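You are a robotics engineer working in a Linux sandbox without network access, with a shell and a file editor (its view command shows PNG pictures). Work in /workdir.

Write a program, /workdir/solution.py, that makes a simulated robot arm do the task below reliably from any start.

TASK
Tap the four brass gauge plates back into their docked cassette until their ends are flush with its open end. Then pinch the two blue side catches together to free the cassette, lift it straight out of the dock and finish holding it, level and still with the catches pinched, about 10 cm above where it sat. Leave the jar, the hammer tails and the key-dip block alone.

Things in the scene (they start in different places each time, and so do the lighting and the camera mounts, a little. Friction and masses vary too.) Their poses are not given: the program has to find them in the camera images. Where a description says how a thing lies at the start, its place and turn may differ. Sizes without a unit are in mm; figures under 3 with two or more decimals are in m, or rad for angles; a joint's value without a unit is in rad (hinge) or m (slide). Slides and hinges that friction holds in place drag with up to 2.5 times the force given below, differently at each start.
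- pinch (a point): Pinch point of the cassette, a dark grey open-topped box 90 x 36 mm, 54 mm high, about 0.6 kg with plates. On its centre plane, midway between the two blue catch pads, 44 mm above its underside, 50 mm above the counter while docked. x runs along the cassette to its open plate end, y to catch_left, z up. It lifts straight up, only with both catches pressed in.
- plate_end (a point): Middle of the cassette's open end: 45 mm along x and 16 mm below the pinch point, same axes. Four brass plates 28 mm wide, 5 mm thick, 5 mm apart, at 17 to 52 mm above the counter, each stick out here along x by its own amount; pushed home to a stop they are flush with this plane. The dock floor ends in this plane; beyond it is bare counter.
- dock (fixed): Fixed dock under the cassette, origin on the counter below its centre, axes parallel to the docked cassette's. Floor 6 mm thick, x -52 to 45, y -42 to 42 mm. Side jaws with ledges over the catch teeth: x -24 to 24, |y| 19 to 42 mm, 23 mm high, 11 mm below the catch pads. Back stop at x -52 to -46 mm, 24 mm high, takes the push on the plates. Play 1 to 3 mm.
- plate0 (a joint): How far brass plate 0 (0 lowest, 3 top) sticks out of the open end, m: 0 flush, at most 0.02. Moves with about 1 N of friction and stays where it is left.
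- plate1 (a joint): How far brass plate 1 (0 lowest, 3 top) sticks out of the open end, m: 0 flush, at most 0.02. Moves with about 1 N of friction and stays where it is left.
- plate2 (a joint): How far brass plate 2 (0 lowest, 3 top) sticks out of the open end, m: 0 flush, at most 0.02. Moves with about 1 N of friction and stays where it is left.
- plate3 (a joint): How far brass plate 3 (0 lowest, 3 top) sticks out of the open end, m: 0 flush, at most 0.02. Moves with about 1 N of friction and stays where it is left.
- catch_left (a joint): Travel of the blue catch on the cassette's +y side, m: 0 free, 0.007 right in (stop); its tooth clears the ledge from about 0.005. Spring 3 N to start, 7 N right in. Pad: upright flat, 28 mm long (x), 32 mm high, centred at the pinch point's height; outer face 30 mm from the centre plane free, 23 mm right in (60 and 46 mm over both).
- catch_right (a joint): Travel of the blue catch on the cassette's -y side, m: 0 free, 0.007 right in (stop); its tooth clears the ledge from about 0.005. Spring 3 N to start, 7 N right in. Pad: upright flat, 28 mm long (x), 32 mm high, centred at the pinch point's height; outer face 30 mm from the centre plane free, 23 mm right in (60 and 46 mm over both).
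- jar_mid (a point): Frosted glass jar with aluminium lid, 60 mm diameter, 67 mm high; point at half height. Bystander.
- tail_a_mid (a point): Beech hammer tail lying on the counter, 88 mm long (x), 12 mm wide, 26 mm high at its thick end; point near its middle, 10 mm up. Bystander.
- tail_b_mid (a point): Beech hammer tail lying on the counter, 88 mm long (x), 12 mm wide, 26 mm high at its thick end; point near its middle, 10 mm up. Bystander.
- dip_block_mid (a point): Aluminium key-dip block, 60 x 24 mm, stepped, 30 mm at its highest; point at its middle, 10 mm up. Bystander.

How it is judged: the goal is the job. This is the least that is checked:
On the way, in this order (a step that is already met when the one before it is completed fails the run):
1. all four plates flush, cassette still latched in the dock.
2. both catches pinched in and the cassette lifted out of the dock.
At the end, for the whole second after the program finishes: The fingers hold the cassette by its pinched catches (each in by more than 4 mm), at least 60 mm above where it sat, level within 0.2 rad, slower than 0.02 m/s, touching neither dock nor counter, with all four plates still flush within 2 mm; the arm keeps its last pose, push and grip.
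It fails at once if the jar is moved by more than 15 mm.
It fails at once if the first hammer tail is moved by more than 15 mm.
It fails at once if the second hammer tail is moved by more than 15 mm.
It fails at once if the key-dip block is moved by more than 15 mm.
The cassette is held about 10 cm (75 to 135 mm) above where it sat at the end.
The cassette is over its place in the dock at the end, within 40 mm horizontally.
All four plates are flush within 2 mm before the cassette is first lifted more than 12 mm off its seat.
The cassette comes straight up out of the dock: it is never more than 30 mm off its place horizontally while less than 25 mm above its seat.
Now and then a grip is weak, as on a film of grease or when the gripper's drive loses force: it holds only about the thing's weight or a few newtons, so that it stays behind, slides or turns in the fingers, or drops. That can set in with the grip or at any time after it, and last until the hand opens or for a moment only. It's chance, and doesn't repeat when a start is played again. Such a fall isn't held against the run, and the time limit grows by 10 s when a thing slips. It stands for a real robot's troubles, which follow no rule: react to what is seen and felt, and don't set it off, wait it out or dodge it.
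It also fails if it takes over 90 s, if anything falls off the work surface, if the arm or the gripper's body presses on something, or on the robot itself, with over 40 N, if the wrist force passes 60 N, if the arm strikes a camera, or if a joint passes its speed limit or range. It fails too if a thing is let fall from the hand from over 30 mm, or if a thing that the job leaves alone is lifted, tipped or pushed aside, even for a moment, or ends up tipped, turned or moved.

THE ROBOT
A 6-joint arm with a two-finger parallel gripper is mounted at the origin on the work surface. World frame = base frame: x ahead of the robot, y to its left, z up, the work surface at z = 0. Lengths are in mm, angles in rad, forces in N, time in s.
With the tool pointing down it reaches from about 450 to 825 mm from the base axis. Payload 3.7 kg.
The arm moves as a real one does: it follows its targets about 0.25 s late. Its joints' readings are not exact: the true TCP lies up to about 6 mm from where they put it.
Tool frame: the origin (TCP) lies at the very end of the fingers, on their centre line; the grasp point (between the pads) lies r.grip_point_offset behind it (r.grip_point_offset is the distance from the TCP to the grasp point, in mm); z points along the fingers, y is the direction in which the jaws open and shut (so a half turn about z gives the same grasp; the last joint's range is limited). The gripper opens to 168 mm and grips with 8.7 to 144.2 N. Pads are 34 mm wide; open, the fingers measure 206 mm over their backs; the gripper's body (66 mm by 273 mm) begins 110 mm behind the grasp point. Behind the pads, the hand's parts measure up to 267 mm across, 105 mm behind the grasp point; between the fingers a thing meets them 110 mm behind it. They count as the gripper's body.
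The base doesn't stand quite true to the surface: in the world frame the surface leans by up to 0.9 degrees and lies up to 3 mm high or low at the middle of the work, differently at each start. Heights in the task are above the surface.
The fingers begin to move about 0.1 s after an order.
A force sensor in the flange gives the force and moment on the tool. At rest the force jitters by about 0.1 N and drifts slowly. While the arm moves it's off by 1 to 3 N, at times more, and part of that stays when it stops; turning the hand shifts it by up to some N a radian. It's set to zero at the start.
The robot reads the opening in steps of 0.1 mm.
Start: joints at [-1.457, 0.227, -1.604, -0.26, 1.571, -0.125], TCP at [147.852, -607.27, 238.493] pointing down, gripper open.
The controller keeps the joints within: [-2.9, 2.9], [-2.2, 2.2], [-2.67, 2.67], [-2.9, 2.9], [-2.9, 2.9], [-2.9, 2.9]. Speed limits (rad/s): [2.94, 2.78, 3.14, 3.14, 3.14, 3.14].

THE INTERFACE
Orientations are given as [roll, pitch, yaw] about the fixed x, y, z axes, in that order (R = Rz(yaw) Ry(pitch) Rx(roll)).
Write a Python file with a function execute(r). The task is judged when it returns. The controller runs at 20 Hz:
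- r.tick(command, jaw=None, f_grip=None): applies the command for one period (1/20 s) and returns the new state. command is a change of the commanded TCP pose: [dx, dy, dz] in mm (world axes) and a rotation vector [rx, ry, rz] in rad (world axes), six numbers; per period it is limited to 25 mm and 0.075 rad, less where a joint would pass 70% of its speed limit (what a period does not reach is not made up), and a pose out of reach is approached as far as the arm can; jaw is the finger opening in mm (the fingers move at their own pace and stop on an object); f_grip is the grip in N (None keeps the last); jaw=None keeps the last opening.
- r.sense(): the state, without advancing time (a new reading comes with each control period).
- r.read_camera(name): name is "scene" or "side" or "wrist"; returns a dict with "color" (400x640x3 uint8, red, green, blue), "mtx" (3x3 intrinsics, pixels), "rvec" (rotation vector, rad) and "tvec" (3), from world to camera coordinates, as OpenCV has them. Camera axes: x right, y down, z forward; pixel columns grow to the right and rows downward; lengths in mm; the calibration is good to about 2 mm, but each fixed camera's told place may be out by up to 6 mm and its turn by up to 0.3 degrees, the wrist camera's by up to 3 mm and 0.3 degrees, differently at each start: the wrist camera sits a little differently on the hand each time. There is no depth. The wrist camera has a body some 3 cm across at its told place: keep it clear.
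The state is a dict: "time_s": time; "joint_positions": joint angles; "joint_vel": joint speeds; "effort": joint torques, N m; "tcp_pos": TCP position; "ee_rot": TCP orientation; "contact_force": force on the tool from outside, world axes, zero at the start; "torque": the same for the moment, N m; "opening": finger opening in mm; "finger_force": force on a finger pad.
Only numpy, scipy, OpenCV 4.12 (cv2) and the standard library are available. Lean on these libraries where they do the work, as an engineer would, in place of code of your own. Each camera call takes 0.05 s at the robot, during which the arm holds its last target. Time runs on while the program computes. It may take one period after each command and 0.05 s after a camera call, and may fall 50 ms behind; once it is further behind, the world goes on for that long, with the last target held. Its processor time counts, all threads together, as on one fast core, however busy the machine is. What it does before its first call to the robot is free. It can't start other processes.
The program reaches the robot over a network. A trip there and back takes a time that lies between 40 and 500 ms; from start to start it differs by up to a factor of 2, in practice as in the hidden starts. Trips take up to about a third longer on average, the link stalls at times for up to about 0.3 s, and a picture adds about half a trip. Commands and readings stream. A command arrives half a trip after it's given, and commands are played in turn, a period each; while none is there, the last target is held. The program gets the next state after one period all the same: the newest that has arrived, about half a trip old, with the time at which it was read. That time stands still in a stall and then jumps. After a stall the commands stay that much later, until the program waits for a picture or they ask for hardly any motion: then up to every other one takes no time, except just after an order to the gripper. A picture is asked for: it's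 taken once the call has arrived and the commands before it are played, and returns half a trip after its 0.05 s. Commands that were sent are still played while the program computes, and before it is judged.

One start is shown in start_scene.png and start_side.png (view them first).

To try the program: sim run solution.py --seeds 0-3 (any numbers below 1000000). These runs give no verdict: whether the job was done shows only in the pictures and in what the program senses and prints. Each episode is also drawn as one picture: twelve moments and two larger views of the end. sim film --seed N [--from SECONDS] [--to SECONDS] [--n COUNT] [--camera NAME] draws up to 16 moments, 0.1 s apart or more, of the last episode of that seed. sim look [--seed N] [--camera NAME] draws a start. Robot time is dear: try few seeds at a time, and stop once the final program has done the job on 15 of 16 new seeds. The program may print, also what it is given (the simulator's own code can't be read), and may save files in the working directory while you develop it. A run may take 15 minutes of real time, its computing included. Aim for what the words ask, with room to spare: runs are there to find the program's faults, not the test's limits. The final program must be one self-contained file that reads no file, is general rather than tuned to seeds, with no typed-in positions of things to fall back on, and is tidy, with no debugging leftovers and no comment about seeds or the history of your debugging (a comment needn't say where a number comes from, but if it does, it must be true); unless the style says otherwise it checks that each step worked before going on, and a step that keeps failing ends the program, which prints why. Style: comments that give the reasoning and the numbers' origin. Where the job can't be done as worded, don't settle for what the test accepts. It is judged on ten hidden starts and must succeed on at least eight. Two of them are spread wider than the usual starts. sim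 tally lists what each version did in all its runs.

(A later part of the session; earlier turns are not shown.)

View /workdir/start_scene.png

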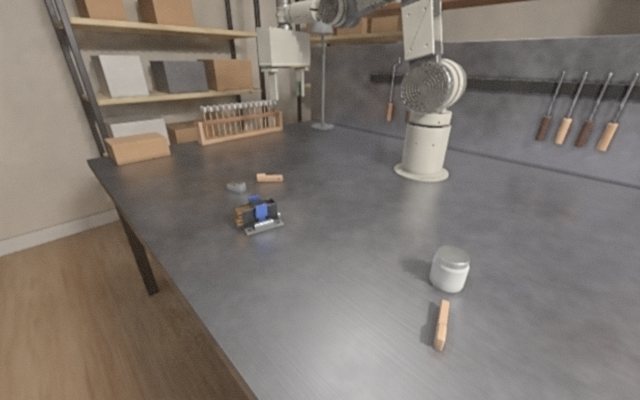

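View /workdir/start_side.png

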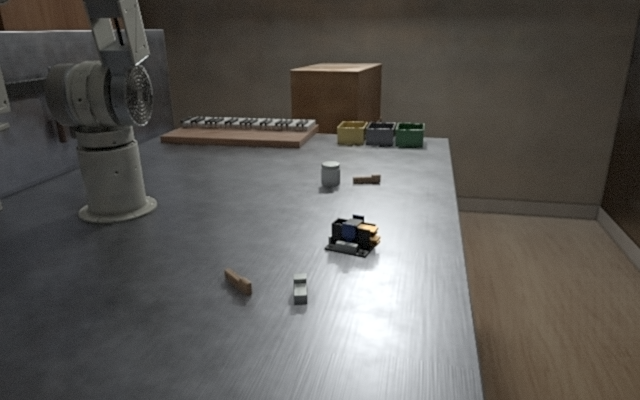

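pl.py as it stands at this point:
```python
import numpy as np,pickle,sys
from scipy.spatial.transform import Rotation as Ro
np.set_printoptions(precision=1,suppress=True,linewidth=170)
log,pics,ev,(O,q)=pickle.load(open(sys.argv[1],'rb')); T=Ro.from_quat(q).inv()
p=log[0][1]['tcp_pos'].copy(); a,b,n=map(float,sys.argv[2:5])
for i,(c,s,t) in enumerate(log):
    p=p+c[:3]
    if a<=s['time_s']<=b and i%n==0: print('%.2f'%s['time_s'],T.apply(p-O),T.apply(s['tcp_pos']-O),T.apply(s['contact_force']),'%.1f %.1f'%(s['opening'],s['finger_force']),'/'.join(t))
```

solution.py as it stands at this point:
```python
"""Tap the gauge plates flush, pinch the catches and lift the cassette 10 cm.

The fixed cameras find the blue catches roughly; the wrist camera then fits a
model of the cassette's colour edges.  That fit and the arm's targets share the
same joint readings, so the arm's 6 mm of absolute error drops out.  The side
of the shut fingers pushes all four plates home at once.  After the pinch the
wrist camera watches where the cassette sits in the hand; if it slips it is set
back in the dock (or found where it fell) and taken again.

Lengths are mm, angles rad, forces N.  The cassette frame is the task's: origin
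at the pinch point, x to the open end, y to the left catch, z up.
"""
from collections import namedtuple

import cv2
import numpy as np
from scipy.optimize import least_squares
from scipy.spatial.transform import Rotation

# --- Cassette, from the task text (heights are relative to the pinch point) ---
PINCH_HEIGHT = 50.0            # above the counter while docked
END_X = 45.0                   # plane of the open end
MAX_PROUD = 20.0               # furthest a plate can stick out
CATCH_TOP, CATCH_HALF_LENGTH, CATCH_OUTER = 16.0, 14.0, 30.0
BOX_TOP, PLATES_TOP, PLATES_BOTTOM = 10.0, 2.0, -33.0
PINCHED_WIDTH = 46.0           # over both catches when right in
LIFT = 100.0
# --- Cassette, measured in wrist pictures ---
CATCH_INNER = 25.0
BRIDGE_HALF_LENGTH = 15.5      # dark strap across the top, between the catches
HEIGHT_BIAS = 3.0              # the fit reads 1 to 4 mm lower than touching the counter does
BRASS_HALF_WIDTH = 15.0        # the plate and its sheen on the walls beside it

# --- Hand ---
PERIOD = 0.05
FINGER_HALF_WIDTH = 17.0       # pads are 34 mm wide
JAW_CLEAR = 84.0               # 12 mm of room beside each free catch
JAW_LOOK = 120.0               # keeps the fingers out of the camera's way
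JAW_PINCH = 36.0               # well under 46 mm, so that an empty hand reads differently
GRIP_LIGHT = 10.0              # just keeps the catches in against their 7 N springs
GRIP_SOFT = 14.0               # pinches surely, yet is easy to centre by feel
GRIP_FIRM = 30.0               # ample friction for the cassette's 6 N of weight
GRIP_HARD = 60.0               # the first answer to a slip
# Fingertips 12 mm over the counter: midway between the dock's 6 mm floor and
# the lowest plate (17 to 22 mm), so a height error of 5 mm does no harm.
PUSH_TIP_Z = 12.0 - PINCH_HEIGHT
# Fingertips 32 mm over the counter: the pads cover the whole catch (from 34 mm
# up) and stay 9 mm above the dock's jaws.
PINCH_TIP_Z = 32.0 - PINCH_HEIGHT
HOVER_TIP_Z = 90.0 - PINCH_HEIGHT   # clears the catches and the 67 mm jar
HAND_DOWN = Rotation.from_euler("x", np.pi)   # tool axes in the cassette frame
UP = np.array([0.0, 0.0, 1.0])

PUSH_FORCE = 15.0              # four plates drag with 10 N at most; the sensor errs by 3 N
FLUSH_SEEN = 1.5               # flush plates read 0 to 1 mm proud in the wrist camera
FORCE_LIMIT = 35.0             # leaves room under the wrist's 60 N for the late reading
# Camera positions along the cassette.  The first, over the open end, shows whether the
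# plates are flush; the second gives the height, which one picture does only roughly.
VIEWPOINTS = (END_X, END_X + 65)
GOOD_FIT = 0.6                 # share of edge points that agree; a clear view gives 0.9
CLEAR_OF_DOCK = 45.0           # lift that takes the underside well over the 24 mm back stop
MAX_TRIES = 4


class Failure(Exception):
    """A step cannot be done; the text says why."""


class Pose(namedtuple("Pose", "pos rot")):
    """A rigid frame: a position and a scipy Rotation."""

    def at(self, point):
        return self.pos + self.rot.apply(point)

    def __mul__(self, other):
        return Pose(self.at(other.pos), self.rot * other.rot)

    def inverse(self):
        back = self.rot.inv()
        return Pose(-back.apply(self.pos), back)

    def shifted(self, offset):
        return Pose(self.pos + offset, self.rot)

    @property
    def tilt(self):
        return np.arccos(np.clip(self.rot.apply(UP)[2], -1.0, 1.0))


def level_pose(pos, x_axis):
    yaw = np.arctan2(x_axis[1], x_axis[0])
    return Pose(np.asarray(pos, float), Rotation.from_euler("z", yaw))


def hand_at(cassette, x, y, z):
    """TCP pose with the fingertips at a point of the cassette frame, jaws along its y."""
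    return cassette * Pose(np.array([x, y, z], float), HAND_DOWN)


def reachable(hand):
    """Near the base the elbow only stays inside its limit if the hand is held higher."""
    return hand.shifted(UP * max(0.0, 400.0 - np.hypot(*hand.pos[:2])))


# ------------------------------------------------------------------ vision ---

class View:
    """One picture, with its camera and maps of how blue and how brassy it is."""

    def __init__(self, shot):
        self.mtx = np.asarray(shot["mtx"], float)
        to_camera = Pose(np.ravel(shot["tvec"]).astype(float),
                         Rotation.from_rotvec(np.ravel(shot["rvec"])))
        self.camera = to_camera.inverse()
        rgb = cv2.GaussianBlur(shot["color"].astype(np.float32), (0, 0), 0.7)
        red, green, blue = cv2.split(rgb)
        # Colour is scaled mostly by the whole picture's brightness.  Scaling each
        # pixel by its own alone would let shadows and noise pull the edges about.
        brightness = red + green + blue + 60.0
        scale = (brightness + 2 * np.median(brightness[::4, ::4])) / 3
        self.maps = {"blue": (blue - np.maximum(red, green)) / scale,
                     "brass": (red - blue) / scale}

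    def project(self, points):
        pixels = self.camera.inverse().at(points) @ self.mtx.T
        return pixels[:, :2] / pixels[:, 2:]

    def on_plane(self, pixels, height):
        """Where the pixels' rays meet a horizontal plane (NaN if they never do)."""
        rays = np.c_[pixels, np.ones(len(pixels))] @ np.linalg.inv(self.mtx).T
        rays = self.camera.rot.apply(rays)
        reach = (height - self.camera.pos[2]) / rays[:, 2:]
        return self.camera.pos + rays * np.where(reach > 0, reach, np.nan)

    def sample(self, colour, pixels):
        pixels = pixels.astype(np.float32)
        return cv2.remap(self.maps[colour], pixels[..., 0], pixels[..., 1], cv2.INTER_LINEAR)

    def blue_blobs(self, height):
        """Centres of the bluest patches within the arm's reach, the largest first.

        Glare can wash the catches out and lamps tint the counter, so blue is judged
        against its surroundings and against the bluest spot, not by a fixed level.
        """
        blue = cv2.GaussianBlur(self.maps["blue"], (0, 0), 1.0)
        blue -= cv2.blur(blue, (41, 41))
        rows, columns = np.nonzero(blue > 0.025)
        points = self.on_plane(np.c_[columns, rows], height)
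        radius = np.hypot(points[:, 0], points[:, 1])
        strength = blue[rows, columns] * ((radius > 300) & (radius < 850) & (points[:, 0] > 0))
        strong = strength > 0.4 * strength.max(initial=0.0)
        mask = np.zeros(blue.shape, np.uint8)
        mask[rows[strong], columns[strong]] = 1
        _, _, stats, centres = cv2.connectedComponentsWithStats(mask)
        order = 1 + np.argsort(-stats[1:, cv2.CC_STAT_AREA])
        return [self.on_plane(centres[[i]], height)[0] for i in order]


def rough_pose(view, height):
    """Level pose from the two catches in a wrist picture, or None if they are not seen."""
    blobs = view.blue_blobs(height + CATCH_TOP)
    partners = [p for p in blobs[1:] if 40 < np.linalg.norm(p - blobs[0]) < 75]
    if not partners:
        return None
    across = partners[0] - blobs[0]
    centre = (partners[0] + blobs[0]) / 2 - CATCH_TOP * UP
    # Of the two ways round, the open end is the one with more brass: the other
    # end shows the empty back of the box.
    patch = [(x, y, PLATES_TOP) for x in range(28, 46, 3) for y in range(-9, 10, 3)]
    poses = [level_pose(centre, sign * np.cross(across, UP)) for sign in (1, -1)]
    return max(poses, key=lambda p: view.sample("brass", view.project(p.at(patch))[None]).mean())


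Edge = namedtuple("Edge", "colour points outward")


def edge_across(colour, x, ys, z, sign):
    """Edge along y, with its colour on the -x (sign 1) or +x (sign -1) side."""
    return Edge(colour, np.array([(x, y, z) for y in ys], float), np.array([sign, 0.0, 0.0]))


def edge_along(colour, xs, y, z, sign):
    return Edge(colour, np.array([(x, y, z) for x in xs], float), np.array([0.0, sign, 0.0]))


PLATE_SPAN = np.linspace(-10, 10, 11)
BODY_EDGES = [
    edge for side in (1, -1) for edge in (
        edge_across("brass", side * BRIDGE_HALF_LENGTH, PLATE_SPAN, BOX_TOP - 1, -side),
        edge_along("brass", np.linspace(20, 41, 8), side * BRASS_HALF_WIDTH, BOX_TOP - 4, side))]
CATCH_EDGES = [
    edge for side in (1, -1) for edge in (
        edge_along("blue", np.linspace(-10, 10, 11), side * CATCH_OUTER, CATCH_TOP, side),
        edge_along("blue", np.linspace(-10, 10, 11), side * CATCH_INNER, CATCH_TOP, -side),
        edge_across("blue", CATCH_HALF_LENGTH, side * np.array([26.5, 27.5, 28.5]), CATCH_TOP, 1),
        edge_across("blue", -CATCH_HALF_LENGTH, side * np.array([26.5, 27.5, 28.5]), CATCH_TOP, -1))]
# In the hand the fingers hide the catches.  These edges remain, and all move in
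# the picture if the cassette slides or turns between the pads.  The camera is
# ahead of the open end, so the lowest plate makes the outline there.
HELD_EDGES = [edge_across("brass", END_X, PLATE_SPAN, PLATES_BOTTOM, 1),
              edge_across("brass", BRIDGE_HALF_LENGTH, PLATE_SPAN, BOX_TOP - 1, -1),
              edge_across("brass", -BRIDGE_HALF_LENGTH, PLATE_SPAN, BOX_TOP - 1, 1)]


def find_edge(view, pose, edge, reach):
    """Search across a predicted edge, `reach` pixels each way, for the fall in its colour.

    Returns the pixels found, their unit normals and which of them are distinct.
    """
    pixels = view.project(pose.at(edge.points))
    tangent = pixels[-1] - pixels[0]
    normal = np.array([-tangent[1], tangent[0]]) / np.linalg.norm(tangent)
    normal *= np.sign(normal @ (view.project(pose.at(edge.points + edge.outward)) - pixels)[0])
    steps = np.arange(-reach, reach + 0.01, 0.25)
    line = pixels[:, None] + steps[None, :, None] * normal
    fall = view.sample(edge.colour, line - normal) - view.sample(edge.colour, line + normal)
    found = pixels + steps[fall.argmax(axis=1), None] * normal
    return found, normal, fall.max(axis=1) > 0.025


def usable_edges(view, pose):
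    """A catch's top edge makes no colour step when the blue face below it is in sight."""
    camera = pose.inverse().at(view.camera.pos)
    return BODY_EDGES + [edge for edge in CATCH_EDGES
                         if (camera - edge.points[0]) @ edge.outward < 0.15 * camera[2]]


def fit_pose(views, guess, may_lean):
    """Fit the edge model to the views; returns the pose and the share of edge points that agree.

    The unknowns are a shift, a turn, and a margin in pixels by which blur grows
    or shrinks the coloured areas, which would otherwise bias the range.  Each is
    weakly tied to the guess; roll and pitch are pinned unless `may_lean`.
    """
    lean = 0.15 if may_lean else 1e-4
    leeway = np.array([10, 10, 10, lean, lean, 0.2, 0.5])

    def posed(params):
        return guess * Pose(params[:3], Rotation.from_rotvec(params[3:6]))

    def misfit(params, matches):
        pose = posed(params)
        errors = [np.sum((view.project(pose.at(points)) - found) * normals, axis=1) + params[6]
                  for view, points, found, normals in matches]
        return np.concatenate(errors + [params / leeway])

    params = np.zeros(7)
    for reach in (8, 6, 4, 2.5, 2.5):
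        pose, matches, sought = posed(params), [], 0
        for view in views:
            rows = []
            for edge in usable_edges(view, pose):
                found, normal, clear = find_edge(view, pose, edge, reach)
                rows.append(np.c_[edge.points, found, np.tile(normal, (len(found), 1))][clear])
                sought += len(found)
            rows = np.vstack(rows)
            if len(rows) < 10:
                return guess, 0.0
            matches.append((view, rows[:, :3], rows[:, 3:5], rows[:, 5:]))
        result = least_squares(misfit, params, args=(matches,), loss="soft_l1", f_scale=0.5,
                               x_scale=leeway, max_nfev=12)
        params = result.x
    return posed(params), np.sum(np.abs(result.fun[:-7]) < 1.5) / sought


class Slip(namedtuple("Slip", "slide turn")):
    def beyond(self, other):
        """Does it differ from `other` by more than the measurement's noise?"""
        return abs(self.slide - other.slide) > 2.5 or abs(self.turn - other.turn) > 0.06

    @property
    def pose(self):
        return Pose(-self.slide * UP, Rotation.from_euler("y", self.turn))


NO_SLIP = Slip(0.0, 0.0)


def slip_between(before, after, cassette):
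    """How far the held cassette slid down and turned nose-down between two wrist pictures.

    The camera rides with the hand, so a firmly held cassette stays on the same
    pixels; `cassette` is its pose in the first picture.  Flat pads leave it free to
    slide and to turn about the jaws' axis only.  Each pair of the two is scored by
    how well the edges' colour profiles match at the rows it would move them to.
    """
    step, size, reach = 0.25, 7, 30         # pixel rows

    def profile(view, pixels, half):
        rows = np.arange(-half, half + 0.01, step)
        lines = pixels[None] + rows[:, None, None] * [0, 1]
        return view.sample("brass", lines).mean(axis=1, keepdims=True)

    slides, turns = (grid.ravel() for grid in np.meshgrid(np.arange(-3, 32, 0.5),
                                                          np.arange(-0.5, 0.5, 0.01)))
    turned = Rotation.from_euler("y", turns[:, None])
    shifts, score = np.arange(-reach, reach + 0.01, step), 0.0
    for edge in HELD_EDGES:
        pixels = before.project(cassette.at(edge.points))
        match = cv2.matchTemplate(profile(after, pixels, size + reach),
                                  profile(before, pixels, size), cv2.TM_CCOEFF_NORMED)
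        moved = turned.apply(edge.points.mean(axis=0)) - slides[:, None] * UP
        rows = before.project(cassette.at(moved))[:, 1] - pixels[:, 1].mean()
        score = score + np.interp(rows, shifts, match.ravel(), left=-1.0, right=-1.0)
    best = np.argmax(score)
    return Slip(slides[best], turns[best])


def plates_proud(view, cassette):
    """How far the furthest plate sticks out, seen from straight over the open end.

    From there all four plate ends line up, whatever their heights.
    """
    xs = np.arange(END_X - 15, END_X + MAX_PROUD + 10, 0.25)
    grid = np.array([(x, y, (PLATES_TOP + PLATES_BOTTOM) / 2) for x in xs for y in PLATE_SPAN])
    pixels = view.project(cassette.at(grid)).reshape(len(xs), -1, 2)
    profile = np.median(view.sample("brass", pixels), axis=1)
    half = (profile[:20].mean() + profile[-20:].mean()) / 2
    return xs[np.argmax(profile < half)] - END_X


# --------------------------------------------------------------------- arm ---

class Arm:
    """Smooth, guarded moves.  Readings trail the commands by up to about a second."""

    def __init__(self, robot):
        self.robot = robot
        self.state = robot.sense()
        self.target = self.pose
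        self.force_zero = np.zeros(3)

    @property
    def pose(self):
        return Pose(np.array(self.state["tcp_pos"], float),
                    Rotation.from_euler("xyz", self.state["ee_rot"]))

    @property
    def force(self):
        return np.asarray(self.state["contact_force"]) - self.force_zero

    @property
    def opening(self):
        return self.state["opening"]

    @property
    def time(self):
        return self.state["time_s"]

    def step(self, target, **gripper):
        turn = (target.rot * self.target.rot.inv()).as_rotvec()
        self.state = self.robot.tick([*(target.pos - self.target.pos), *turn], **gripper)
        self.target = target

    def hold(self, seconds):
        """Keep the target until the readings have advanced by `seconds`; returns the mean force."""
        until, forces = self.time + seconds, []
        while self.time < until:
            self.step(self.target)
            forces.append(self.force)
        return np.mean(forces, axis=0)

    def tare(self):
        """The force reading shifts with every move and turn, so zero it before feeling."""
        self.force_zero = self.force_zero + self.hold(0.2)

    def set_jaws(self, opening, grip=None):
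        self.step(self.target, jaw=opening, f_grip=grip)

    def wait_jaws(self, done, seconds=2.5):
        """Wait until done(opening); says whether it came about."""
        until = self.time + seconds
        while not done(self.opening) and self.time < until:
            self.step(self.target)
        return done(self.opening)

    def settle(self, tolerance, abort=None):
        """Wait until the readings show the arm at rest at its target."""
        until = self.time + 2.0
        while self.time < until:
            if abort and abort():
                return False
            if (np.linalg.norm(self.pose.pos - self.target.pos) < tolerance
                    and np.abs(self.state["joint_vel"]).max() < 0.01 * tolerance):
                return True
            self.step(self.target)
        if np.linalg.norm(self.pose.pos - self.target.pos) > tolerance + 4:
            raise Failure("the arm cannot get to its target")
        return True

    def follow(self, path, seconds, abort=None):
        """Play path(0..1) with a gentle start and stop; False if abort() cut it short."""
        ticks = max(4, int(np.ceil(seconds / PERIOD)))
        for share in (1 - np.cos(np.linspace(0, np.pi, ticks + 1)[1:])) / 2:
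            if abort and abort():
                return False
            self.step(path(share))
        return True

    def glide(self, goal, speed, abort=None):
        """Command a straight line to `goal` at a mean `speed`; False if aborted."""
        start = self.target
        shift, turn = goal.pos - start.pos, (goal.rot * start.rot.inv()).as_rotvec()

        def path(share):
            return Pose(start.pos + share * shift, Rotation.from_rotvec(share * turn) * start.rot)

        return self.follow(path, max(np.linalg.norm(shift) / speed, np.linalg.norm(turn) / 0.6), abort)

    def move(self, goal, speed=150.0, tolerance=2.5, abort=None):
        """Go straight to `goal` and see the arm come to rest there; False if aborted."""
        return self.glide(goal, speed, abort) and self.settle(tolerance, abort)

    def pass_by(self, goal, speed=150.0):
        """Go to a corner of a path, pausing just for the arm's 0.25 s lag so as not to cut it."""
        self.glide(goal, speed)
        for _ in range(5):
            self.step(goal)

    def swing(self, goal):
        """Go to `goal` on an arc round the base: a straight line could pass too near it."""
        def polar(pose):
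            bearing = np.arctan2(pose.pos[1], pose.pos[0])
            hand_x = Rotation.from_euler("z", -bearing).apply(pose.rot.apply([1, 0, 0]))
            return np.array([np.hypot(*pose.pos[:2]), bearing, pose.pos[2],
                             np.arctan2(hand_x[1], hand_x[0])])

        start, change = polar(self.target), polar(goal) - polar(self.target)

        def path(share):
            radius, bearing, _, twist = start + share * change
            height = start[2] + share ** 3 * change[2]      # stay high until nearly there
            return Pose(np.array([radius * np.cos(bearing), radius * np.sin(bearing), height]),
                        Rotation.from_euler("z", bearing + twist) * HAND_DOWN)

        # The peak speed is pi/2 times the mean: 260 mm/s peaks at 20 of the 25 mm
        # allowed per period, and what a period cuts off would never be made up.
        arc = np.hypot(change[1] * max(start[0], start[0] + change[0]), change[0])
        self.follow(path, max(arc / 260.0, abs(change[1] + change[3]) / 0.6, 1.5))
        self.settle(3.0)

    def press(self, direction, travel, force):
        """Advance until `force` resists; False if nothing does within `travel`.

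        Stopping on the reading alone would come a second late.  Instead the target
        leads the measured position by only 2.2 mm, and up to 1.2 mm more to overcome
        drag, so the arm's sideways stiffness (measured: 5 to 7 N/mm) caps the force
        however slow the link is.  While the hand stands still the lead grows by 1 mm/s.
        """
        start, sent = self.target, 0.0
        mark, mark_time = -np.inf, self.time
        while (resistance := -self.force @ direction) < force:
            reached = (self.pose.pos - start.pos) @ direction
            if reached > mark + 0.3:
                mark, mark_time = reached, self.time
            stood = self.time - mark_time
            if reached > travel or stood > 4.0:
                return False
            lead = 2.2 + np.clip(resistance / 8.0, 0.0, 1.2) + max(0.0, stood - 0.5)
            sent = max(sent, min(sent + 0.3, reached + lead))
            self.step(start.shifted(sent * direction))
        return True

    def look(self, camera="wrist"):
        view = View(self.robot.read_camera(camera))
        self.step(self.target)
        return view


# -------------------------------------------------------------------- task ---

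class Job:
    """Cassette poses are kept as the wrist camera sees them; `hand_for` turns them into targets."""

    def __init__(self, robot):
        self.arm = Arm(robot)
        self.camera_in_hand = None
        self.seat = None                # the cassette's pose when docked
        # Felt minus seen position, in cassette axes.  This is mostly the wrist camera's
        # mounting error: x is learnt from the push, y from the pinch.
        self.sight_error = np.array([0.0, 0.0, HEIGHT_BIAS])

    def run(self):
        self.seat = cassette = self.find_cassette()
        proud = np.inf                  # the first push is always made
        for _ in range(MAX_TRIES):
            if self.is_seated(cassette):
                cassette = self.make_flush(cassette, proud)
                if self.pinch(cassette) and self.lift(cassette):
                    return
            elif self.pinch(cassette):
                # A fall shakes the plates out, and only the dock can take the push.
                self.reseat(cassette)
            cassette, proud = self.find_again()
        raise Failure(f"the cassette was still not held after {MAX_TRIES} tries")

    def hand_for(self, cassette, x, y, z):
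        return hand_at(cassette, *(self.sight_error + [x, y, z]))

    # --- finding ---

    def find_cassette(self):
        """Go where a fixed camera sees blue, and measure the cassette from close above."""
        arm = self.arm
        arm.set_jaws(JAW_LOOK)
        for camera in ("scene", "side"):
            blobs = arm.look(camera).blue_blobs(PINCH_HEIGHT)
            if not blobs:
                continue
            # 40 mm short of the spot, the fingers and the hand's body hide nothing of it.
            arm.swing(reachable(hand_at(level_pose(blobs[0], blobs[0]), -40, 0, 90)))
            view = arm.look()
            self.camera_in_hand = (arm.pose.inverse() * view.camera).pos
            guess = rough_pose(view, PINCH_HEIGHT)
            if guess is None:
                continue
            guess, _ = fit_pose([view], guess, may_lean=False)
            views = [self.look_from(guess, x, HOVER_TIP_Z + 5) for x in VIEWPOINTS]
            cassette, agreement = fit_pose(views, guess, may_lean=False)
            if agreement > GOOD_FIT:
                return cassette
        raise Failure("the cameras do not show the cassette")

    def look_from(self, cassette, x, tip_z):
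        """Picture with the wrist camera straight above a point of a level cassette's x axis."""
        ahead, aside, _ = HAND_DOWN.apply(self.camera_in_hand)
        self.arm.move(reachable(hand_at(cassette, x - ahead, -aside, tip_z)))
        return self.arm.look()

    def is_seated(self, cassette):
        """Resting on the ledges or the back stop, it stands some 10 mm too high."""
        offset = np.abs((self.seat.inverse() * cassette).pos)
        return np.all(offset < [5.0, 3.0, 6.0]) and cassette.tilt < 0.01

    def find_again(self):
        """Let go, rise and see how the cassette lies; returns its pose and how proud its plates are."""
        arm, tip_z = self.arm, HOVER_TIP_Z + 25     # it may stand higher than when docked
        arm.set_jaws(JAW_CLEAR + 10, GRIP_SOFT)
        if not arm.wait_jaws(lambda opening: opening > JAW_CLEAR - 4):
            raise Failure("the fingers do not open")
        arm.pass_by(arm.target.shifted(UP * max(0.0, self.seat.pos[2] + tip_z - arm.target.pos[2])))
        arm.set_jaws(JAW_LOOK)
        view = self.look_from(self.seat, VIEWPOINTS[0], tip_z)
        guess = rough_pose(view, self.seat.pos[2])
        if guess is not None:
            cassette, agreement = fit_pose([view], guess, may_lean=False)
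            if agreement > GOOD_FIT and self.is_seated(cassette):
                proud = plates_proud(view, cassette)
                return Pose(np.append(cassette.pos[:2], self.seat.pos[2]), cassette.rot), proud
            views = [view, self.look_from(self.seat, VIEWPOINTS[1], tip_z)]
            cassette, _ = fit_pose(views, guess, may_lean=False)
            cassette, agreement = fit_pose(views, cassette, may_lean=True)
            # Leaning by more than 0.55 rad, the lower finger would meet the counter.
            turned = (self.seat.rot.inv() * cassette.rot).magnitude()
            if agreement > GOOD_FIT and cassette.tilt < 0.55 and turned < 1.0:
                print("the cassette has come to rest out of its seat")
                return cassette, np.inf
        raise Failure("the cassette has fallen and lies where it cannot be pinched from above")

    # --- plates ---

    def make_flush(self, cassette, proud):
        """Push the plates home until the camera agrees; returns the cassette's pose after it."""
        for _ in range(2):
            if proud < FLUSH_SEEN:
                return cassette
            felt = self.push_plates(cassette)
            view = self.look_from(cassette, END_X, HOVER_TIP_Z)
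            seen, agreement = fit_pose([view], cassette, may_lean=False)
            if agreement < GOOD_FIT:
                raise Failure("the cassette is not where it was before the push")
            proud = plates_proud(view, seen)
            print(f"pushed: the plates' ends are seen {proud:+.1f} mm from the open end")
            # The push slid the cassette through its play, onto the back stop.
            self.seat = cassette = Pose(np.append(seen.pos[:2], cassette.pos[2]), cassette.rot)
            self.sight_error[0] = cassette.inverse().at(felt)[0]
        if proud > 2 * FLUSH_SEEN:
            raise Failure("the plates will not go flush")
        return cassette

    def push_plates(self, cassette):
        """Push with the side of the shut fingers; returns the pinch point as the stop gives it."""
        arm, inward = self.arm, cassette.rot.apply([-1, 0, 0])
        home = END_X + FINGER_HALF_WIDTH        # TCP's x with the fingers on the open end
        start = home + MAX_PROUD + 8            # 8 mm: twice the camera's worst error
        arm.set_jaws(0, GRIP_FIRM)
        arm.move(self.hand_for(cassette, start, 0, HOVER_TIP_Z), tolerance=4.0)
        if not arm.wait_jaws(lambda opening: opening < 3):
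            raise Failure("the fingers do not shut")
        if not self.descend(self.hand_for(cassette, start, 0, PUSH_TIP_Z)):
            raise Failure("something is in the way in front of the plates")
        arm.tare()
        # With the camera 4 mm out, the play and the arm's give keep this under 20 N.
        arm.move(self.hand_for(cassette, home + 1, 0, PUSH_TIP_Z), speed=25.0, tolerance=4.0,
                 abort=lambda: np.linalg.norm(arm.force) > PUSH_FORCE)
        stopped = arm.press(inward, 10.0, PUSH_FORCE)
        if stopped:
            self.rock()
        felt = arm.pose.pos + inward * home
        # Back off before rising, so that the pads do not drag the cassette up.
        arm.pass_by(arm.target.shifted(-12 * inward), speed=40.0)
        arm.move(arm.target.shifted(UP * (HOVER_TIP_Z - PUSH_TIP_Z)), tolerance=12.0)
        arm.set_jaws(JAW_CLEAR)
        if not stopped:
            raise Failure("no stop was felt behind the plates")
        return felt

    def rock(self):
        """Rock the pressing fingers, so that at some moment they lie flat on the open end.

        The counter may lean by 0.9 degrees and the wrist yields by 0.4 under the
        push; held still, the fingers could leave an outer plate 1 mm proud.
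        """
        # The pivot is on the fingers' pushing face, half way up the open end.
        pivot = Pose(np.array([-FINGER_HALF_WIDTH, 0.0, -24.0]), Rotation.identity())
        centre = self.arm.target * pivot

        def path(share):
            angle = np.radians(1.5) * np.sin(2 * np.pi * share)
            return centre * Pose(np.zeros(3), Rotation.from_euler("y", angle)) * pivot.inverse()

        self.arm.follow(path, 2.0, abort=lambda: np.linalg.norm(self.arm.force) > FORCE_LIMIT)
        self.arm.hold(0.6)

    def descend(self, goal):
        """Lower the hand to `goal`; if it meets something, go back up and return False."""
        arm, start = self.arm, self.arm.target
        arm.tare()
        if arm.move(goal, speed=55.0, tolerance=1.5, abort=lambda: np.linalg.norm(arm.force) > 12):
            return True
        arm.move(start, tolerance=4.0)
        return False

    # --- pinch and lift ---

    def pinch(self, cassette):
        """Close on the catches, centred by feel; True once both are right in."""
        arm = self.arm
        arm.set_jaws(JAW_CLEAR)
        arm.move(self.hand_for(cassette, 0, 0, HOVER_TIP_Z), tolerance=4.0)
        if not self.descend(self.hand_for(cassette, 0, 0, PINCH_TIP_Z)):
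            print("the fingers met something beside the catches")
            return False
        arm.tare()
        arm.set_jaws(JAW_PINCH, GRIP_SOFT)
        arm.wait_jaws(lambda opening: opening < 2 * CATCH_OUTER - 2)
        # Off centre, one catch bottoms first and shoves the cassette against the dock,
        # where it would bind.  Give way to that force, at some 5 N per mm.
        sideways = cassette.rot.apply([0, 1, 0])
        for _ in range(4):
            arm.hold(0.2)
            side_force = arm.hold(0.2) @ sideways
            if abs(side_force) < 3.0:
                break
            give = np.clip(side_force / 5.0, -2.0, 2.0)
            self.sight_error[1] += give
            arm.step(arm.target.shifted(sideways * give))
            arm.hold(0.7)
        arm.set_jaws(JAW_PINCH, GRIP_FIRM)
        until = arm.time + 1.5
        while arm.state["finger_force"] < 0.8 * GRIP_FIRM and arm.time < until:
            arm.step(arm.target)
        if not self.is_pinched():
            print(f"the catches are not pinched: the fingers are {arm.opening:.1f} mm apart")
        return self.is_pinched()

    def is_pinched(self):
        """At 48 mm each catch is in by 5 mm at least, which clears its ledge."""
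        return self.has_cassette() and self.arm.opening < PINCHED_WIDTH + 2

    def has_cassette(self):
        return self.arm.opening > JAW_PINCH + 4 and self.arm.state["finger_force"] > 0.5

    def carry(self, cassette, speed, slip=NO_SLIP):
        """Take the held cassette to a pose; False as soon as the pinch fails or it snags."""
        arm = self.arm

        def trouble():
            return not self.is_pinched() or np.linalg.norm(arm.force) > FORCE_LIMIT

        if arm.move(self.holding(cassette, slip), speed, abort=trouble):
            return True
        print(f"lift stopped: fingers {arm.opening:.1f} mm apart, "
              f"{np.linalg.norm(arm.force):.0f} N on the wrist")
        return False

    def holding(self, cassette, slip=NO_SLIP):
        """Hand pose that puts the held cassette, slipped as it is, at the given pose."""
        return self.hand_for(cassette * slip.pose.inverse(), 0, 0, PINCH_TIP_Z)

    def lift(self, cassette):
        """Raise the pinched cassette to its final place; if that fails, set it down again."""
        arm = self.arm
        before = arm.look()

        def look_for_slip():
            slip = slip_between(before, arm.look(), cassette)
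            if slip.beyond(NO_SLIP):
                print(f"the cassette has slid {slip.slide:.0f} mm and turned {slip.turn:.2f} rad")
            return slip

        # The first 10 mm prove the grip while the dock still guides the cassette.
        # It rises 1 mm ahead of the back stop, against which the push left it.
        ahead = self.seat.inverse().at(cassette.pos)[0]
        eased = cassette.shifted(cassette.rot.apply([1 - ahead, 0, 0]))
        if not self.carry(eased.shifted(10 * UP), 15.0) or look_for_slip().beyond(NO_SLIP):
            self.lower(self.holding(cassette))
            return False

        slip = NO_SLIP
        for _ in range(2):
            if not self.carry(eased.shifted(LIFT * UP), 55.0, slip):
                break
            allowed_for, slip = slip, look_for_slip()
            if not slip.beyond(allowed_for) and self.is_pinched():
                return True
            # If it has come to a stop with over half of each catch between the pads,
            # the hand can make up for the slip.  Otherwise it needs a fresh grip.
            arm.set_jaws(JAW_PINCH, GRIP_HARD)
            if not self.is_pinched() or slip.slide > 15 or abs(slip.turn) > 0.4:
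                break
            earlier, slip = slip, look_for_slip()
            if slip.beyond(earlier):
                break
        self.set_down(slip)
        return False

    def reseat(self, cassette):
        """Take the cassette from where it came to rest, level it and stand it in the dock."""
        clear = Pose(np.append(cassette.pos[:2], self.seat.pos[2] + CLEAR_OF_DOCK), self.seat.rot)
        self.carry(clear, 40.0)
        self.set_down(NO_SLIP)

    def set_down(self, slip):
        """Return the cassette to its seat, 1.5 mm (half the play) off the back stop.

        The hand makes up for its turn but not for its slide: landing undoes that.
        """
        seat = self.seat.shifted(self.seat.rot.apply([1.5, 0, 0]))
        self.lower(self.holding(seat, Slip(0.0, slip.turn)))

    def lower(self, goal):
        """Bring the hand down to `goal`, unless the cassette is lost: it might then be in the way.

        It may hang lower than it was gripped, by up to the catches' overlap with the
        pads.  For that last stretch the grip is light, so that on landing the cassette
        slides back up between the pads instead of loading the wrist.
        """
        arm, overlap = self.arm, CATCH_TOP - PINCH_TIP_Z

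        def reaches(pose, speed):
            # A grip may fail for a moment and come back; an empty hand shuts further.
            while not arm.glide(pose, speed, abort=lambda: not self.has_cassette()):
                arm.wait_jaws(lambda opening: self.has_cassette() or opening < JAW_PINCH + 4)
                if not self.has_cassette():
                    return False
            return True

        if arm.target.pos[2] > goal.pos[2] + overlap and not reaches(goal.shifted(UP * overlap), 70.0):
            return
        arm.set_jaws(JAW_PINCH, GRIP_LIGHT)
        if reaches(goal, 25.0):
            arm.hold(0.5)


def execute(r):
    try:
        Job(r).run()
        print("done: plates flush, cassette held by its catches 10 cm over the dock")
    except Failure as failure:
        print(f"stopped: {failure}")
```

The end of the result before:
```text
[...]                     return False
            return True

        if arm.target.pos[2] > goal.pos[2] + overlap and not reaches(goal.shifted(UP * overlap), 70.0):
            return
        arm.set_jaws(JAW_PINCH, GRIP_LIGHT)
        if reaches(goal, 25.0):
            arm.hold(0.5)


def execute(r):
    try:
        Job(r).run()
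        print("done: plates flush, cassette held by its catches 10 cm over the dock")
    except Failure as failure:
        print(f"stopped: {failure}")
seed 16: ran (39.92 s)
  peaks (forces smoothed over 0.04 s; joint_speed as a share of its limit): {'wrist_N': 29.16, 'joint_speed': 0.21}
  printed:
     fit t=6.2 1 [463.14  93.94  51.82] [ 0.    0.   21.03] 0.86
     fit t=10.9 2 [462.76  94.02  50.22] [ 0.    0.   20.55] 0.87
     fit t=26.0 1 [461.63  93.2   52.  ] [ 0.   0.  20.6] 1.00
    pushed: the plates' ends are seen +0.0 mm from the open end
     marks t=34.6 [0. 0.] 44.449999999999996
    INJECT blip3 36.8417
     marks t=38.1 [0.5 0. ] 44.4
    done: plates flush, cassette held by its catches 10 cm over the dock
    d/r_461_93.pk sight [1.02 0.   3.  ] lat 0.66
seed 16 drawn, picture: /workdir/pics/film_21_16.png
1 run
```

```bash
cd /workdir; python3 - <<'E'
s=open('solution.py').read()
def rep(a,b):
    global s
    assert a in s,a
    s=s.replace(a,b)
rep('''        for _ in range(2):
            if proud < FLUSH_SEEN:
                return cassette
            felt = self.push_plates(cassette)
''','''        for _ in range(2):
            if proud < FLUSH_SEEN:
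                return cassette
            felt = self.push_plates(cassette)
            if felt is None:
                continue
''')
rep('''        if proud > 2 * FLUSH_SEEN:
            raise Failure("the plates will not go flush")''','''        # The reading is good to 1 mm only: short of 3 mm, the stop that was felt counts for more.
        if proud > 2 * FLUSH_SEEN:
            raise Failure("the plates are still not flush after two pushes")''')
rep('''returns the pinch point as the stop gives it."""''','''returns the pinch point as felt, or None."""''')
rep('''            raise Failure("something is in the way in front of the plates")''','''            print("the fingers met something in front of the plates")
            return None''')
rep('''            raise Failure("no stop was felt behind the plates")
        return felt''','''            print("no stop was felt behind the plates")
        return felt if stopped else None''')
rep("# 8 mm: twice the camera's worst error","# 8 mm: about twice the camera's worst error")
rep('''def edge_along(colour, xs, y, z, sign):
''','''def edge_along(colour, xs, y, z, sign):
    """Edge along x, with its colour on the -y (sign 1) or +y (sign -1) side."""
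''')
rep('''PLATE_SPAN = np.linspace(-10, 10, 11)
BODY_EDGES''','''PLATE_SPAN = np.linspace(-10, 10, 11)      # sample points keep clear of the corners
# The brass is bounded by the bridge, just under the box's top, and by the side walls,
# whose inner faces mirror it half way up from the top plate.
BODY_EDGES''')
rep('''class Slip(namedtuple("Slip", "slide turn")):
    def beyond(self, other):
        """Does it differ from `other` by more than the measurement's noise?"""''','''class Slip(namedtuple("Slip", "slide turn")):
    """How far the cassette has slid down and turned nose-down between the pads."""

    def beyond(self, other):
        """Does it differ from `other` by well over the noise (1 mm and 0.02 rad)?"""''')
rep('''"""How far the held cassette slid down and turned nose-down between two wrist pictures.''','''"""The held cassette's slip between two wrist pictures.''')
rep("# A fall shakes the plates out,","# A fall can shake the plates out,")
rep('''wrist camera watches where the cassette sits in the hand; if it slips it is set
back in the dock (or found where it fell) and taken again.''','''wrist camera watches where the cassette sits in the hand.  A small slip that has
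stopped is made up for; otherwise the cassette is set back in the dock (or found
where it fell) and taken again.''')
rep("    def __init__(self, robot):\n        self.arm = Arm(robot)","    def __init__(self, robot):\n        self.arm = Arm(robot)")
open('solution.py','w').write(s)
E
python3 mk.py blip4:92,hide:999; sim run dev.py --seeds 17
```

```text
seed 17: ran (35.47 s)
  peaks (forces smoothed over 0.04 s; joint_speed as a share of its limit): {'wrist_N': 39.06, 'joint_speed': 0.24}
  printed:
     fit t=5.0 1 [614.62 -42.75  48.8 ] [ 0.   -0.   -3.83] 1.00
     fit t=9.0 2 [614.27 -42.27  48.16] [ 0.  -0.  -3.7] 0.85
     fit t=23.1 1 [613.03 -42.84  50.11] [ 0.   -0.   -3.83] 1.00
    pushed: the plates' ends are seen +0.0 mm from the open end
     marks t=30.9 [0.5 0. ] 44.449999999999996
    INJECT blip4 32.8917
     marks t=33.8 [ 0.   -0.01] 44.4
    done: plates flush, cassette held by its catches 10 cm over the dock
    d/r_613_-42.pk sight [-2.5  0.   3. ] lat 0.44
seed 17 drawn, picture: /workdir/pics/film_22_17.png
1 run
```

```bash
cd /workdir; python3 pl.py d/r_613_-42.pk 13 35 3
```

```text
13.08 [ 91.2   0.7 -35. ] [ 91.4   0.5 -34.1] [-1.7 -1.7  0.7] 0.5 0.0 make_flush/push_plates/tare/hold
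13.23 [ 90.7   0.7 -35. ] [ 91.3   0.4 -34.3] [-1.3 -2.1  0.5] 0.5 0.0 push_plates/move/glide/follow
13.38 [ 87.9   0.7 -35. ] [ 91.3   0.5 -34.4] [-1.5 -1.9  0.1] 0.5 0.0 push_plates/move/glide/follow
13.50 [ 83.3   0.7 -35. ] [ 91.3   0.5 -34.4] [-1.2 -1.7  0.4] 0.5 0.0 push_plates/move/glide/follow
13.68 [ 77.7   0.7 -35. ] [ 91.1   0.5 -34.6] [-1.3 -2.   0.8] 0.5 0.0 push_plates/move/glide/follow
13.79 [ 72.1   0.7 -35. ] [ 90.    0.6 -35.5] [-1.7 -1.8  0.1] 0.5 0.0 push_plates/move/glide/follow
13.97 [ 67.5   0.7 -35. ] [ 87.2   0.9 -35.3] [-1.1 -1.7  0.1] 0.5 0.0 push_plates/move/glide/follow
14.13 [ 64.7   0.7 -35. ] [ 82.9   1.1 -34.5] [-0.5 -1.9  0.2] 0.5 0.0 push_plates/move/glide/follow
14.27 [ 64.2   0.7 -35. ] [ 78.4   0.8 -34.4] [-1.2 -1.3  0.5] 0.5 0.0 make_flush/push_plates/move/settle
14.43 [ 64.2   0.7 -35. ] [ 72.8   0.5 -34.3] [-0. -1. -1.] 0.5 0.8 make_flush/push_plates/move/settle
14.57 [ 64.2   0.7 -35. ] [ 68.9   0.5 -34.3] [ 2.5 -2.1 -2.3] 0.5 1.9 make_flush/push_plates/move/settle
14.71 [ 64.2   0.7 -35. ] [ 66.8   0.4 -34. ] [ 3.8 -0.8 -1.7] 0.5 2.6 make_flush/push_plates/move/settle
14.79 [ 63.6   0.7 -35. ] [ 66.    0.4 -34. ] [ 5.4 -0.6 -2.6] 0.5 3.3 main/make_flush/push_plates/press
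15.03 [ 62.7   0.7 -35. ] [ 65.    0.4 -34.1] [ 5.3 -1.  -2. ] 0.5 3.2 main/make_flush/push_plates/press
15.19 [ 61.9   0.7 -35. ] [ 64.8   0.4 -34.1] [ 5.5 -0.5 -1.9] 0.5 3.2 main/make_flush/push_plates/press
15.32 [ 61.7   0.7 -35. ] [ 64.6   0.4 -34.1] [ 5.6 -0.7 -2.3] 0.5 3.2 main/make_flush/push_plates/press
15.49 [ 61.1   0.7 -35. ] [ 63.9   0.4 -34.1] [ 5.4 -0.8 -1.9] 0.5 3.3 main/make_flush/push_plates/press
15.64 [ 60.3   0.7 -35. ] [ 63.1   0.4 -34.1] [ 5.3 -0.9 -2. ] 0.5 3.2 main/make_flush/push_plates/press
15.76 [ 59.7   0.7 -35. ] [ 62.7   0.4 -34.1] [ 5.4 -1.  -2.3] 0.5 3.2 main/make_flush/push_plates/press
15.93 [ 59.4   0.7 -35. ] [ 62.1   0.4 -34.1] [ 5.2 -0.7 -2.1] 0.5 3.2 main/make_flush/push_plates/press
16.08 [ 58.8   0.7 -35. ] [ 61.6   0.4 -34.1] [ 5.5 -1.2 -1.9] 0.5 3.2 main/make_flush/push_plates/press
16.24 [ 58.    0.7 -35. ] [ 60.9   0.4 -34.1] [ 5.4 -0.8 -1.9] 0.5 3.2 main/make_flush/push_plates/press
16.35 [ 57.6   0.7 -35. ] [ 60.5   0.4 -34.1] [ 5.6 -0.4 -1.9] 0.5 3.2 main/make_flush/push_plates/press
16.53 [ 57.    0.7 -35. ] [ 60.    0.4 -34.1] [ 7.  -0.7 -2.1] 0.5 4.3 main/make_flush/push_plates/press
16.65 [ 56.5   0.7 -35. ] [ 59.9   0.4 -33.7] [ 9.1 -0.6 -2.3] 0.5 5.1 main/make_flush/push_plates/press
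16.84 [ 56.5   0.7 -35. ] [ 59.8   0.5 -33.1] [13.4 -0.8 -2.6] 0.5 7.2 main/make_flush/push_plates/press
16.95 [ 56.4   0.7 -35. ] [ 59.8   0.5 -32.7] [15.8 -0.6 -2.8] 0.5 8.4 make_flush/push_plates/rock/follow
17.14 [ 56.5   0.7 -34.9] [ 59.8   0.5 -32.1] [21.3 -1.3 -6.2] 0.5 11.1 make_flush/push_plates/rock/follow
17.27 [ 56.7   0.7 -34.8] [ 59.8   0.5 -32. ] [24.2 -0.8 -8.2] 0.5 12.6 make_flush/push_plates/rock/follow
17.43 [ 56.9   0.7 -34.6] [ 59.7   0.5 -31.9] [25.1 -1.3 -8.9] 0.5 13.2 make_flush/push_plates/rock/follow
17.58 [ 57.1   0.7 -34.5] [ 59.7   0.5 -31.9] [25.  -0.5 -9.2] 0.5 13.1 make_flush/push_plates/rock/follow
17.71 [ 57.    0.7 -34.6] [ 59.8   0.5 -31.8] [24.2 -0.4 -8. ] 0.5 12.8 make_flush/push_plates/rock/follow
17.87 [ 56.6   0.7 -34.9] [ 59.9   0.5 -31.7] [23.3 -0.7 -6.8] 0.5 12.3 make_flush/push_plates/rock/follow
18.03 [ 56.1   0.7 -35.2] [ 60.    0.5 -31.6] [23.  -0.3 -5. ] 0.5 12.1 make_flush/push_plates/rock/follow
18.18 [ 55.8   0.7 -35.4] [ 60.    0.5 -31.5] [23.6 -0.6 -4.7] 0.5 12.4 make_flush/push_plates/rock/follow
18.34 [ 55.8   0.7 -35.4] [ 59.8   0.5 -31.4] [ 29.6  -1.  -12. ] 0.5 15.4 make_flush/push_plates/rock/follow
18.47 [ 55.9   0.7 -35.3] [ 59.7   0.5 -31.4] [ 31.6  -0.5 -15.6] 0.5 16.2 make_flush/push_plates/rock/hold
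18.64 [ 55.9   0.7 -35.3] [ 59.6   0.5 -31.7] [ 31.8  -0.2 -15.4] 0.5 16.3 make_flush/push_plates/rock/hold
18.77 [ 55.9   0.7 -35.3] [ 59.5   0.5 -31.7] [ 32.2   0.1 -15.8] 0.5 16.6 make_flush/push_plates/rock/hold
18.93 [ 55.9   0.7 -35.3] [ 59.5   0.5 -31.7] [ 33.9   0.1 -16.4] 0.5 17.4 make_flush/push_plates/rock/hold
19.07 [ 56.7   0.7 -35.3] [ 59.5   0.5 -31.7] [ 33.6   0.2 -16.5] 0.5 17.4 push_plates/pass_by/glide/follow
19.23 [ 64.9   0.7 -35.3] [ 59.5   0.5 -31.7] [ 33.7   0.  -16.8] 0.5 17.4 push_plates/pass_by/glide/follow
19.36 [ 67.9   0.7 -35.3] [ 59.5   0.5 -31.7] [ 33.5   0.1 -16.2] 0.5 17.4 main/make_flush/push_plates/pass_by
19.52 [ 67.9   0.7 -35.3] [ 59.5   0.5 -31.8] [ 29.6   0.1 -15. ] 0.5 15.4 main/make_flush/push_plates/pass_by
19.68 [ 67.9   0.7 -29.2] [ 60.    0.1 -33.3] [-0.4 -0.2 -1.3] 0.5 0.7 push_plates/move/glide/follow
19.78 [67.9  0.7 -1.9] [ 62.2  -0.4 -34.5] [-1.6 -1.2 -0.2] 0.5 0.0 push_plates/move/glide/follow
19.93 [67.9  0.7 29.2] [ 65.4  -0.  -35.1] [-1.8 -1.6 -0.2] 0.5 0.0 push_plates/move/glide/follow
20.12 [67.9  0.7 42.7] [ 66.6   0.4 -34.5] [-1.4 -1.9 -1. ] 0.5 0.0 push_plates/move/glide/follow
20.28 [67.9  0.7 42.7] [ 66.1   0.6 -24.1] [-0.4 -0.8  0. ] 0.5 0.0 make_flush/push_plates/move/settle
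20.42 [67.9  0.7 42.7] [68.   0.4 -1.7] [-0.5 -3.2  0.2] 0.5 0.0 make_flush/push_plates/move/settle
20.52 [67.9  0.7 42.7] [69.4  0.3 16.2] [-1.4 -1.5  1.1] 0.5 0.0 make_flush/push_plates/move/settle
20.74 [67.9  0.7 42.7] [69.2  0.3 37.7] [-1.4 -1.1  0.6] 0.5 0.0 make_flush/push_plates/move/settle
20.82 [66.8  0.5 42.6] [68.2  0.4 39. ] [-1.5 -1.3  0.5] 0.5 0.0 look_from/move/glide/follow
21.02 [50.1 -1.8 42.2] [67.6  0.5 40.8] [-1.5 -1.4  0.1] 0.5 0.0 look_from/move/glide/follow
21.18 [19.6 -5.9 41.5] [67.8  0.5 42.2] [-1.  -1.8 -0.2] 0.5 0.0 look_from/move/glide/follow
21.34 [-13.1 -10.4  40.7] [67.4  0.5 43. ] [-0.3 -1.8  0.7] 11.3 0.0 look_from/move/glide/follow
21.47 [-35.4 -13.4  40.1] [61.   0.3 42.1] [ 0.1 -0.9  0.6] 30.1 0.0 look_from/move/glide/follow
21.61 [-40.1 -14.1  40. ] [44.4 -2.1 41.6] [-0.6 -2.1  0.3] 52.2 0.0 make_flush/look_from/move/settle
21.75 [-40.1 -14.1  40. ] [20.2 -5.9 42. ] [-2.5 -1.5 -0.5] 74.3 0.0 make_flush/look_from/move/settle
21.93 [-40.1 -14.1  40. ] [-11.6 -10.9  42.7] [-1.9 -1.9  0.1] 83.8 0.0 make_flush/look_from/move/settle
22.08 [-40.1 -14.1  40. ] [-28.  -13.2  42.9] [-2.4 -2.1  0.4] 83.9 0.0 make_flush/look_from/move/settle
22.21 [-40.1 -14.1  40. ] [-34.3 -13.7  42. ] [-1.5 -1.   0.5] 83.9 0.0 make_flush/look_from/move/settle
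22.39 [-40.1 -14.1  40. ] [-38.4 -14.   40.2] [-1.9 -1.6  0.1] 83.9 0.0 make_flush/look_from/move/settle
22.52 [-40.1 -14.1  40. ] [-39.3 -14.1  40.1] [-1.3 -1.5  0.6] 83.9 0.0 make_flush/look_from/move/settle
23.21 [-37.5 -13.1  40.2] [-40.  -14.3  40.5] [-1.3 -1.7  1. ] 83.9 0.0 pinch/move/glide/follow
23.43 [-11.9  -3.5  42.2] [-40.  -14.3  40.5] [-1.1 -1.4  0.4] 83.9 0.0 pinch/move/glide/follow
23.54 [-2.5  0.  43. ] [-40.  -14.3  40.5] [-1.3 -1.4 -0. ] 83.9 0.0 main/pinch/move/settle
23.73 [-2.5  0.  43. ] [-38.1 -14.1  41.3] [-2.8 -2.5 -1.4] 83.9 0.0 main/pinch/move/settle
23.80 [-2.5  0.  43. ] [-32.7 -12.8  42.5] [-3.5 -2.2  0.6] 83.9 0.0 main/pinch/move/settle
24.01 [-2.5  0.  43. ] [-13.7  -4.9  42.4] [-0.4 -1.   0.4] 83.9 0.0 main/pinch/move/settle
24.17 [-2.5  0.  43. ] [-7.  -1.8 42.5] [-1.2 -1.6 -0.4] 83.9 0.0 main/pinch/move/settle
24.28 [-2.5  0.  43. ] [-4.5 -1.1 43.5] [-1.1 -1.9  0.3] 83.9 0.0 main/pinch/move/settle
24.48 [-2.5  0.  43. ] [-3.  -0.6 43.8] [-1.5 -1.7  0.1] 83.9 0.0 desc/descend/tare/hold
24.62 [-2.5  0.  42.7] [-2.7 -0.4 43.7] [-1.6 -1.7  0.5] 83.9 0.0 descend/move/glide/follow
24.77 [-2.5  0.  38.4] [-2.6 -0.2 43.6] [-1.3 -1.4  0.5] 83.9 0.0 descend/move/glide/follow
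24.90 [-2.5  0.  29.7] [-2.5 -0.2 43.6] [-0.8 -1.7  0.6] 83.9 0.0 descend/move/glide/follow
25.07 [-2.5  0.  18.1] [-2.6 -0.1 43.3] [-1.3 -1.1  0.7] 83.9 0.0 descend/move/glide/follow
25.21 [-2.5 -0.   5.8] [-1.7 -0.2 42.2] [-1.1 -1.9  1. ] 83.9 0.0 descend/move/glide/follow
25.35 [-2.5  0.  -5. ] [-1.8 -0.2 37.7] [-1.4 -1.7  1.3] 83.9 0.0 descend/move/glide/follow
25.53 [ -2.5  -0.  -12.4] [-2.2 -0.2 26.8] [-0.8 -1.   0.9] 83.9 0.0 descend/move/glide/follow
25.67 [ -2.5   0.  -15. ] [-2.4 -0.2 16.8] [-1.3 -1.1  1. ] 83.9 0.0 descend/move/glide/follow
25.79 [ -2.5   0.  -15. ] [-2.5 -0.1  7.3] [-1.6 -0.9 -0.2] 83.9 0.0 desc/descend/move/settle
25.97 [ -2.5   0.  -15. ] [-2.7 -0.1 -4. ] [-1.3 -1.6  0.1] 83.9 0.0 desc/descend/move/settle
26.12 [ -2.5   0.  -15. ] [ -2.7  -0.1 -10.2] [-0.9 -1.8 -0.2] 83.9 0.0 desc/descend/move/settle
26.27 [ -2.5   0.  -15. ] [ -2.4  -0.2 -12.6] [-1.5 -1.6  0.5] 83.9 0.0 desc/descend/move/settle
26.43 [ -2.5   0.  -15. ] [ -2.2  -0.2 -13.4] [-1.3 -1.5  0.2] 83.9 0.0 desc/descend/move/settle
26.57 [ -2.5   0.  -15. ] [ -2.3  -0.2 -13.9] [-1.  -1.4  0.2] 83.9 0.0 main/pinch/tare/hold
26.70 [ -2.5   0.  -15. ] [ -2.4  -0.2 -14.2] [-1.2 -1.4  0.4] 83.9 0.0 main/pinch/tare/hold
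26.87 [ -2.5   0.  -15. ] [ -2.4  -0.2 -14.4] [-1.2 -1.5  0.7] 83.9 0.0 main/pinch/wait_jaws
27.03 [ -2.5   0.  -15. ] [ -2.4  -0.2 -14.4] [-1.  -1.5  0.5] 83.9 0.0 main/pinch/wait_jaws
27.15 [ -2.5   0.  -15. ] [ -2.5  -0.2 -14.5] [-1.2 -1.3  0.2] 83.9 0.0 main/pinch/wait_jaws
27.32 [ -2.5   0.  -15. ] [ -2.5  -0.2 -14.5] [-0.9 -1.7  0.3] 67.1 0.0 main/pinch/wait_jaws
27.46 [ -2.5   0.  -15. ] [ -2.4  -0.1 -14.4] [-3.1 -2.1  4.7] 46.7 7.9 main/pinch/hold
27.56 [ -2.5   0.  -15. ] [ -2.2   0.3 -14.3] [-3.1  0.3  6.1] 45.5 13.9 main/pinch/hold
27.77 [ -2.5   0.  -15. ] [ -2.2   0.3 -14.3] [-3.3  0.5  6. ] 45.5 13.9 main/pinch/hold
27.93 [ -2.5   0.  -15. ] [ -2.2   0.3 -14.3] [-3.2  0.2  6. ] 45.5 13.9 main/pinch/set_jaws
28.07 [ -2.5   0.  -15. ] [ -2.2   0.3 -14.3] [-2.9  0.4  5.9] 45.5 13.9 main/pinch
28.23 [ -2.5   0.  -15. ] [ -2.2   0.3 -14.3] [-3.2  0.4  5.7] 45.5 13.9 main/pinch
28.91 [ -2.5   0.  -14.9] [ -2.    0.3 -14.1] [-4.2  0.8  9.9] 44.7 30.0 carry/move/glide/follow
29.01 [ -2.3   0.  -13.1] [ -2.    0.3 -14.1] [-4.2  0.7 10.2] 44.7 30.0 carry/move/glide/follow
29.22 [ -2.   0. -10.] [ -2.    0.3 -14.1] [-3.8  0.7  9.9] 44.7 30.0 carry/move/glide/follow
29.29 [-1.7  0.  -6.9] [ -2.    0.3 -14.1] [-4.   1.3 10.2] 44.7 30.0 carry/move/glide/follow
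29.51 [-1.5  0.  -5.1] [ -2.1   0.3 -14.1] [0.7 0.5 5.4] 44.6 29.9 carry/move/glide/follow
29.68 [-1.5  0.  -5. ] [ -2.8   0.3 -13.2] [ 7.8 -2.  -7. ] 44.4 29.9 lift/carry/move/settle
29.83 [-1.5  0.  -5. ] [ -2.7   0.3 -11.9] [ 7.  -1.8 -7.5] 44.4 29.9 lift/carry/move/settle
29.96 [-1.5  0.  -5. ] [ -2.7   0.3 -10.2] [ 5.3 -1.6 -7.4] 44.4 29.9 lift/carry/move/settle
30.08 [-1.5  0.  -5. ] [-2.7  0.2 -8.4] [ 4.1 -0.9 -6.7] 44.4 29.9 lift/carry/move/settle
30.89 [-1.5  0.  -5. ] [-1.7  0.1 -4.8] [-1.7  1.6 -6.1] 44.4 29.9 main/lift/look_for_slip/look
31.02 [-1.5  0.  -3.2] [-1.6  0.1 -4.6] [-1.9  1.4 -6.4] 44.4 29.9 carry/move/glide/follow
31.18 [-1.5  0.   2.1] [-1.6  0.1 -4.6] [-1.9  1.6 -6.4] 44.4 29.9 carry/move/glide/follow
31.30 [-1.5  0.  10.5] [-1.6  0.1 -4.6] [-1.7  2.4 -6.3] 44.4 29.9 carry/move/glide/follow
31.48 [-1.5  0.  21.3] [-1.5  0.  -4. ] [-1.2  2.2 -7. ] 44.4 29.9 carry/move/glide/follow
31.62 [-1.5  0.  33.6] [-1.6 -1.  -1.7] [-1.2 -2.9 -6.3] 44.4 29.9 carry/move/glide/follow
31.77 [-1.5  0.  46.4] [-1.5 -1.   4. ] [-1.5 -2.2 -5.6] 44.4 29.9 carry/move/glide/follow
31.93 [-1.5  0.  58.7] [-1.4 -0.6 12.6] [-0.6 -1.7 -6. ] 44.4 29.9 carry/move/glide/follow
32.04 [-1.5  0.  69.5] [-1.3 -0.4 20. ] [-1.2 -1.8 -6. ] 44.4 29.9 carry/move/glide/follow
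32.24 [-1.5  0.  77.9] [-1.1 -0.4 35.5] [-0.7 -1.3 -5.4] 44.4 29.9 carry/move/glide/follow
32.39 [-1.5  0.  83.2] [-1.2 -0.3 46.9] [-1.2 -0.8 -5.9] 44.4 29.9 carry/move/glide/follow
32.52 [-1.5  0.  85. ] [-1.2 -0.3 56.9] [-2.3 -2.1 -5.5] 44.4 29.9 carry/move/glide/follow
32.67 [-1.5  0.  85. ] [-1.1 -0.3 66.9] [-1.  -1.2 -5.3] 44.4 29.9 lift/carry/move/settle
32.82 [-1.5  0.  85. ] [-1.2 -0.3 75.4] [-1.4 -1.4 -4.8] 44.4 29.9 lift/carry/move/settle
32.99 [-1.5  0.  85. ] [-1.3 -0.3 81.6] [-1.5 -1.9 -5.2] 44.4 30.0 lift/carry/move/settle
33.14 [-1.5  0.  85. ] [-1.5 -0.2 83.8] [-1.2 -1.2 -5.9] 44.4 30.0 lift/carry/move/settle
```

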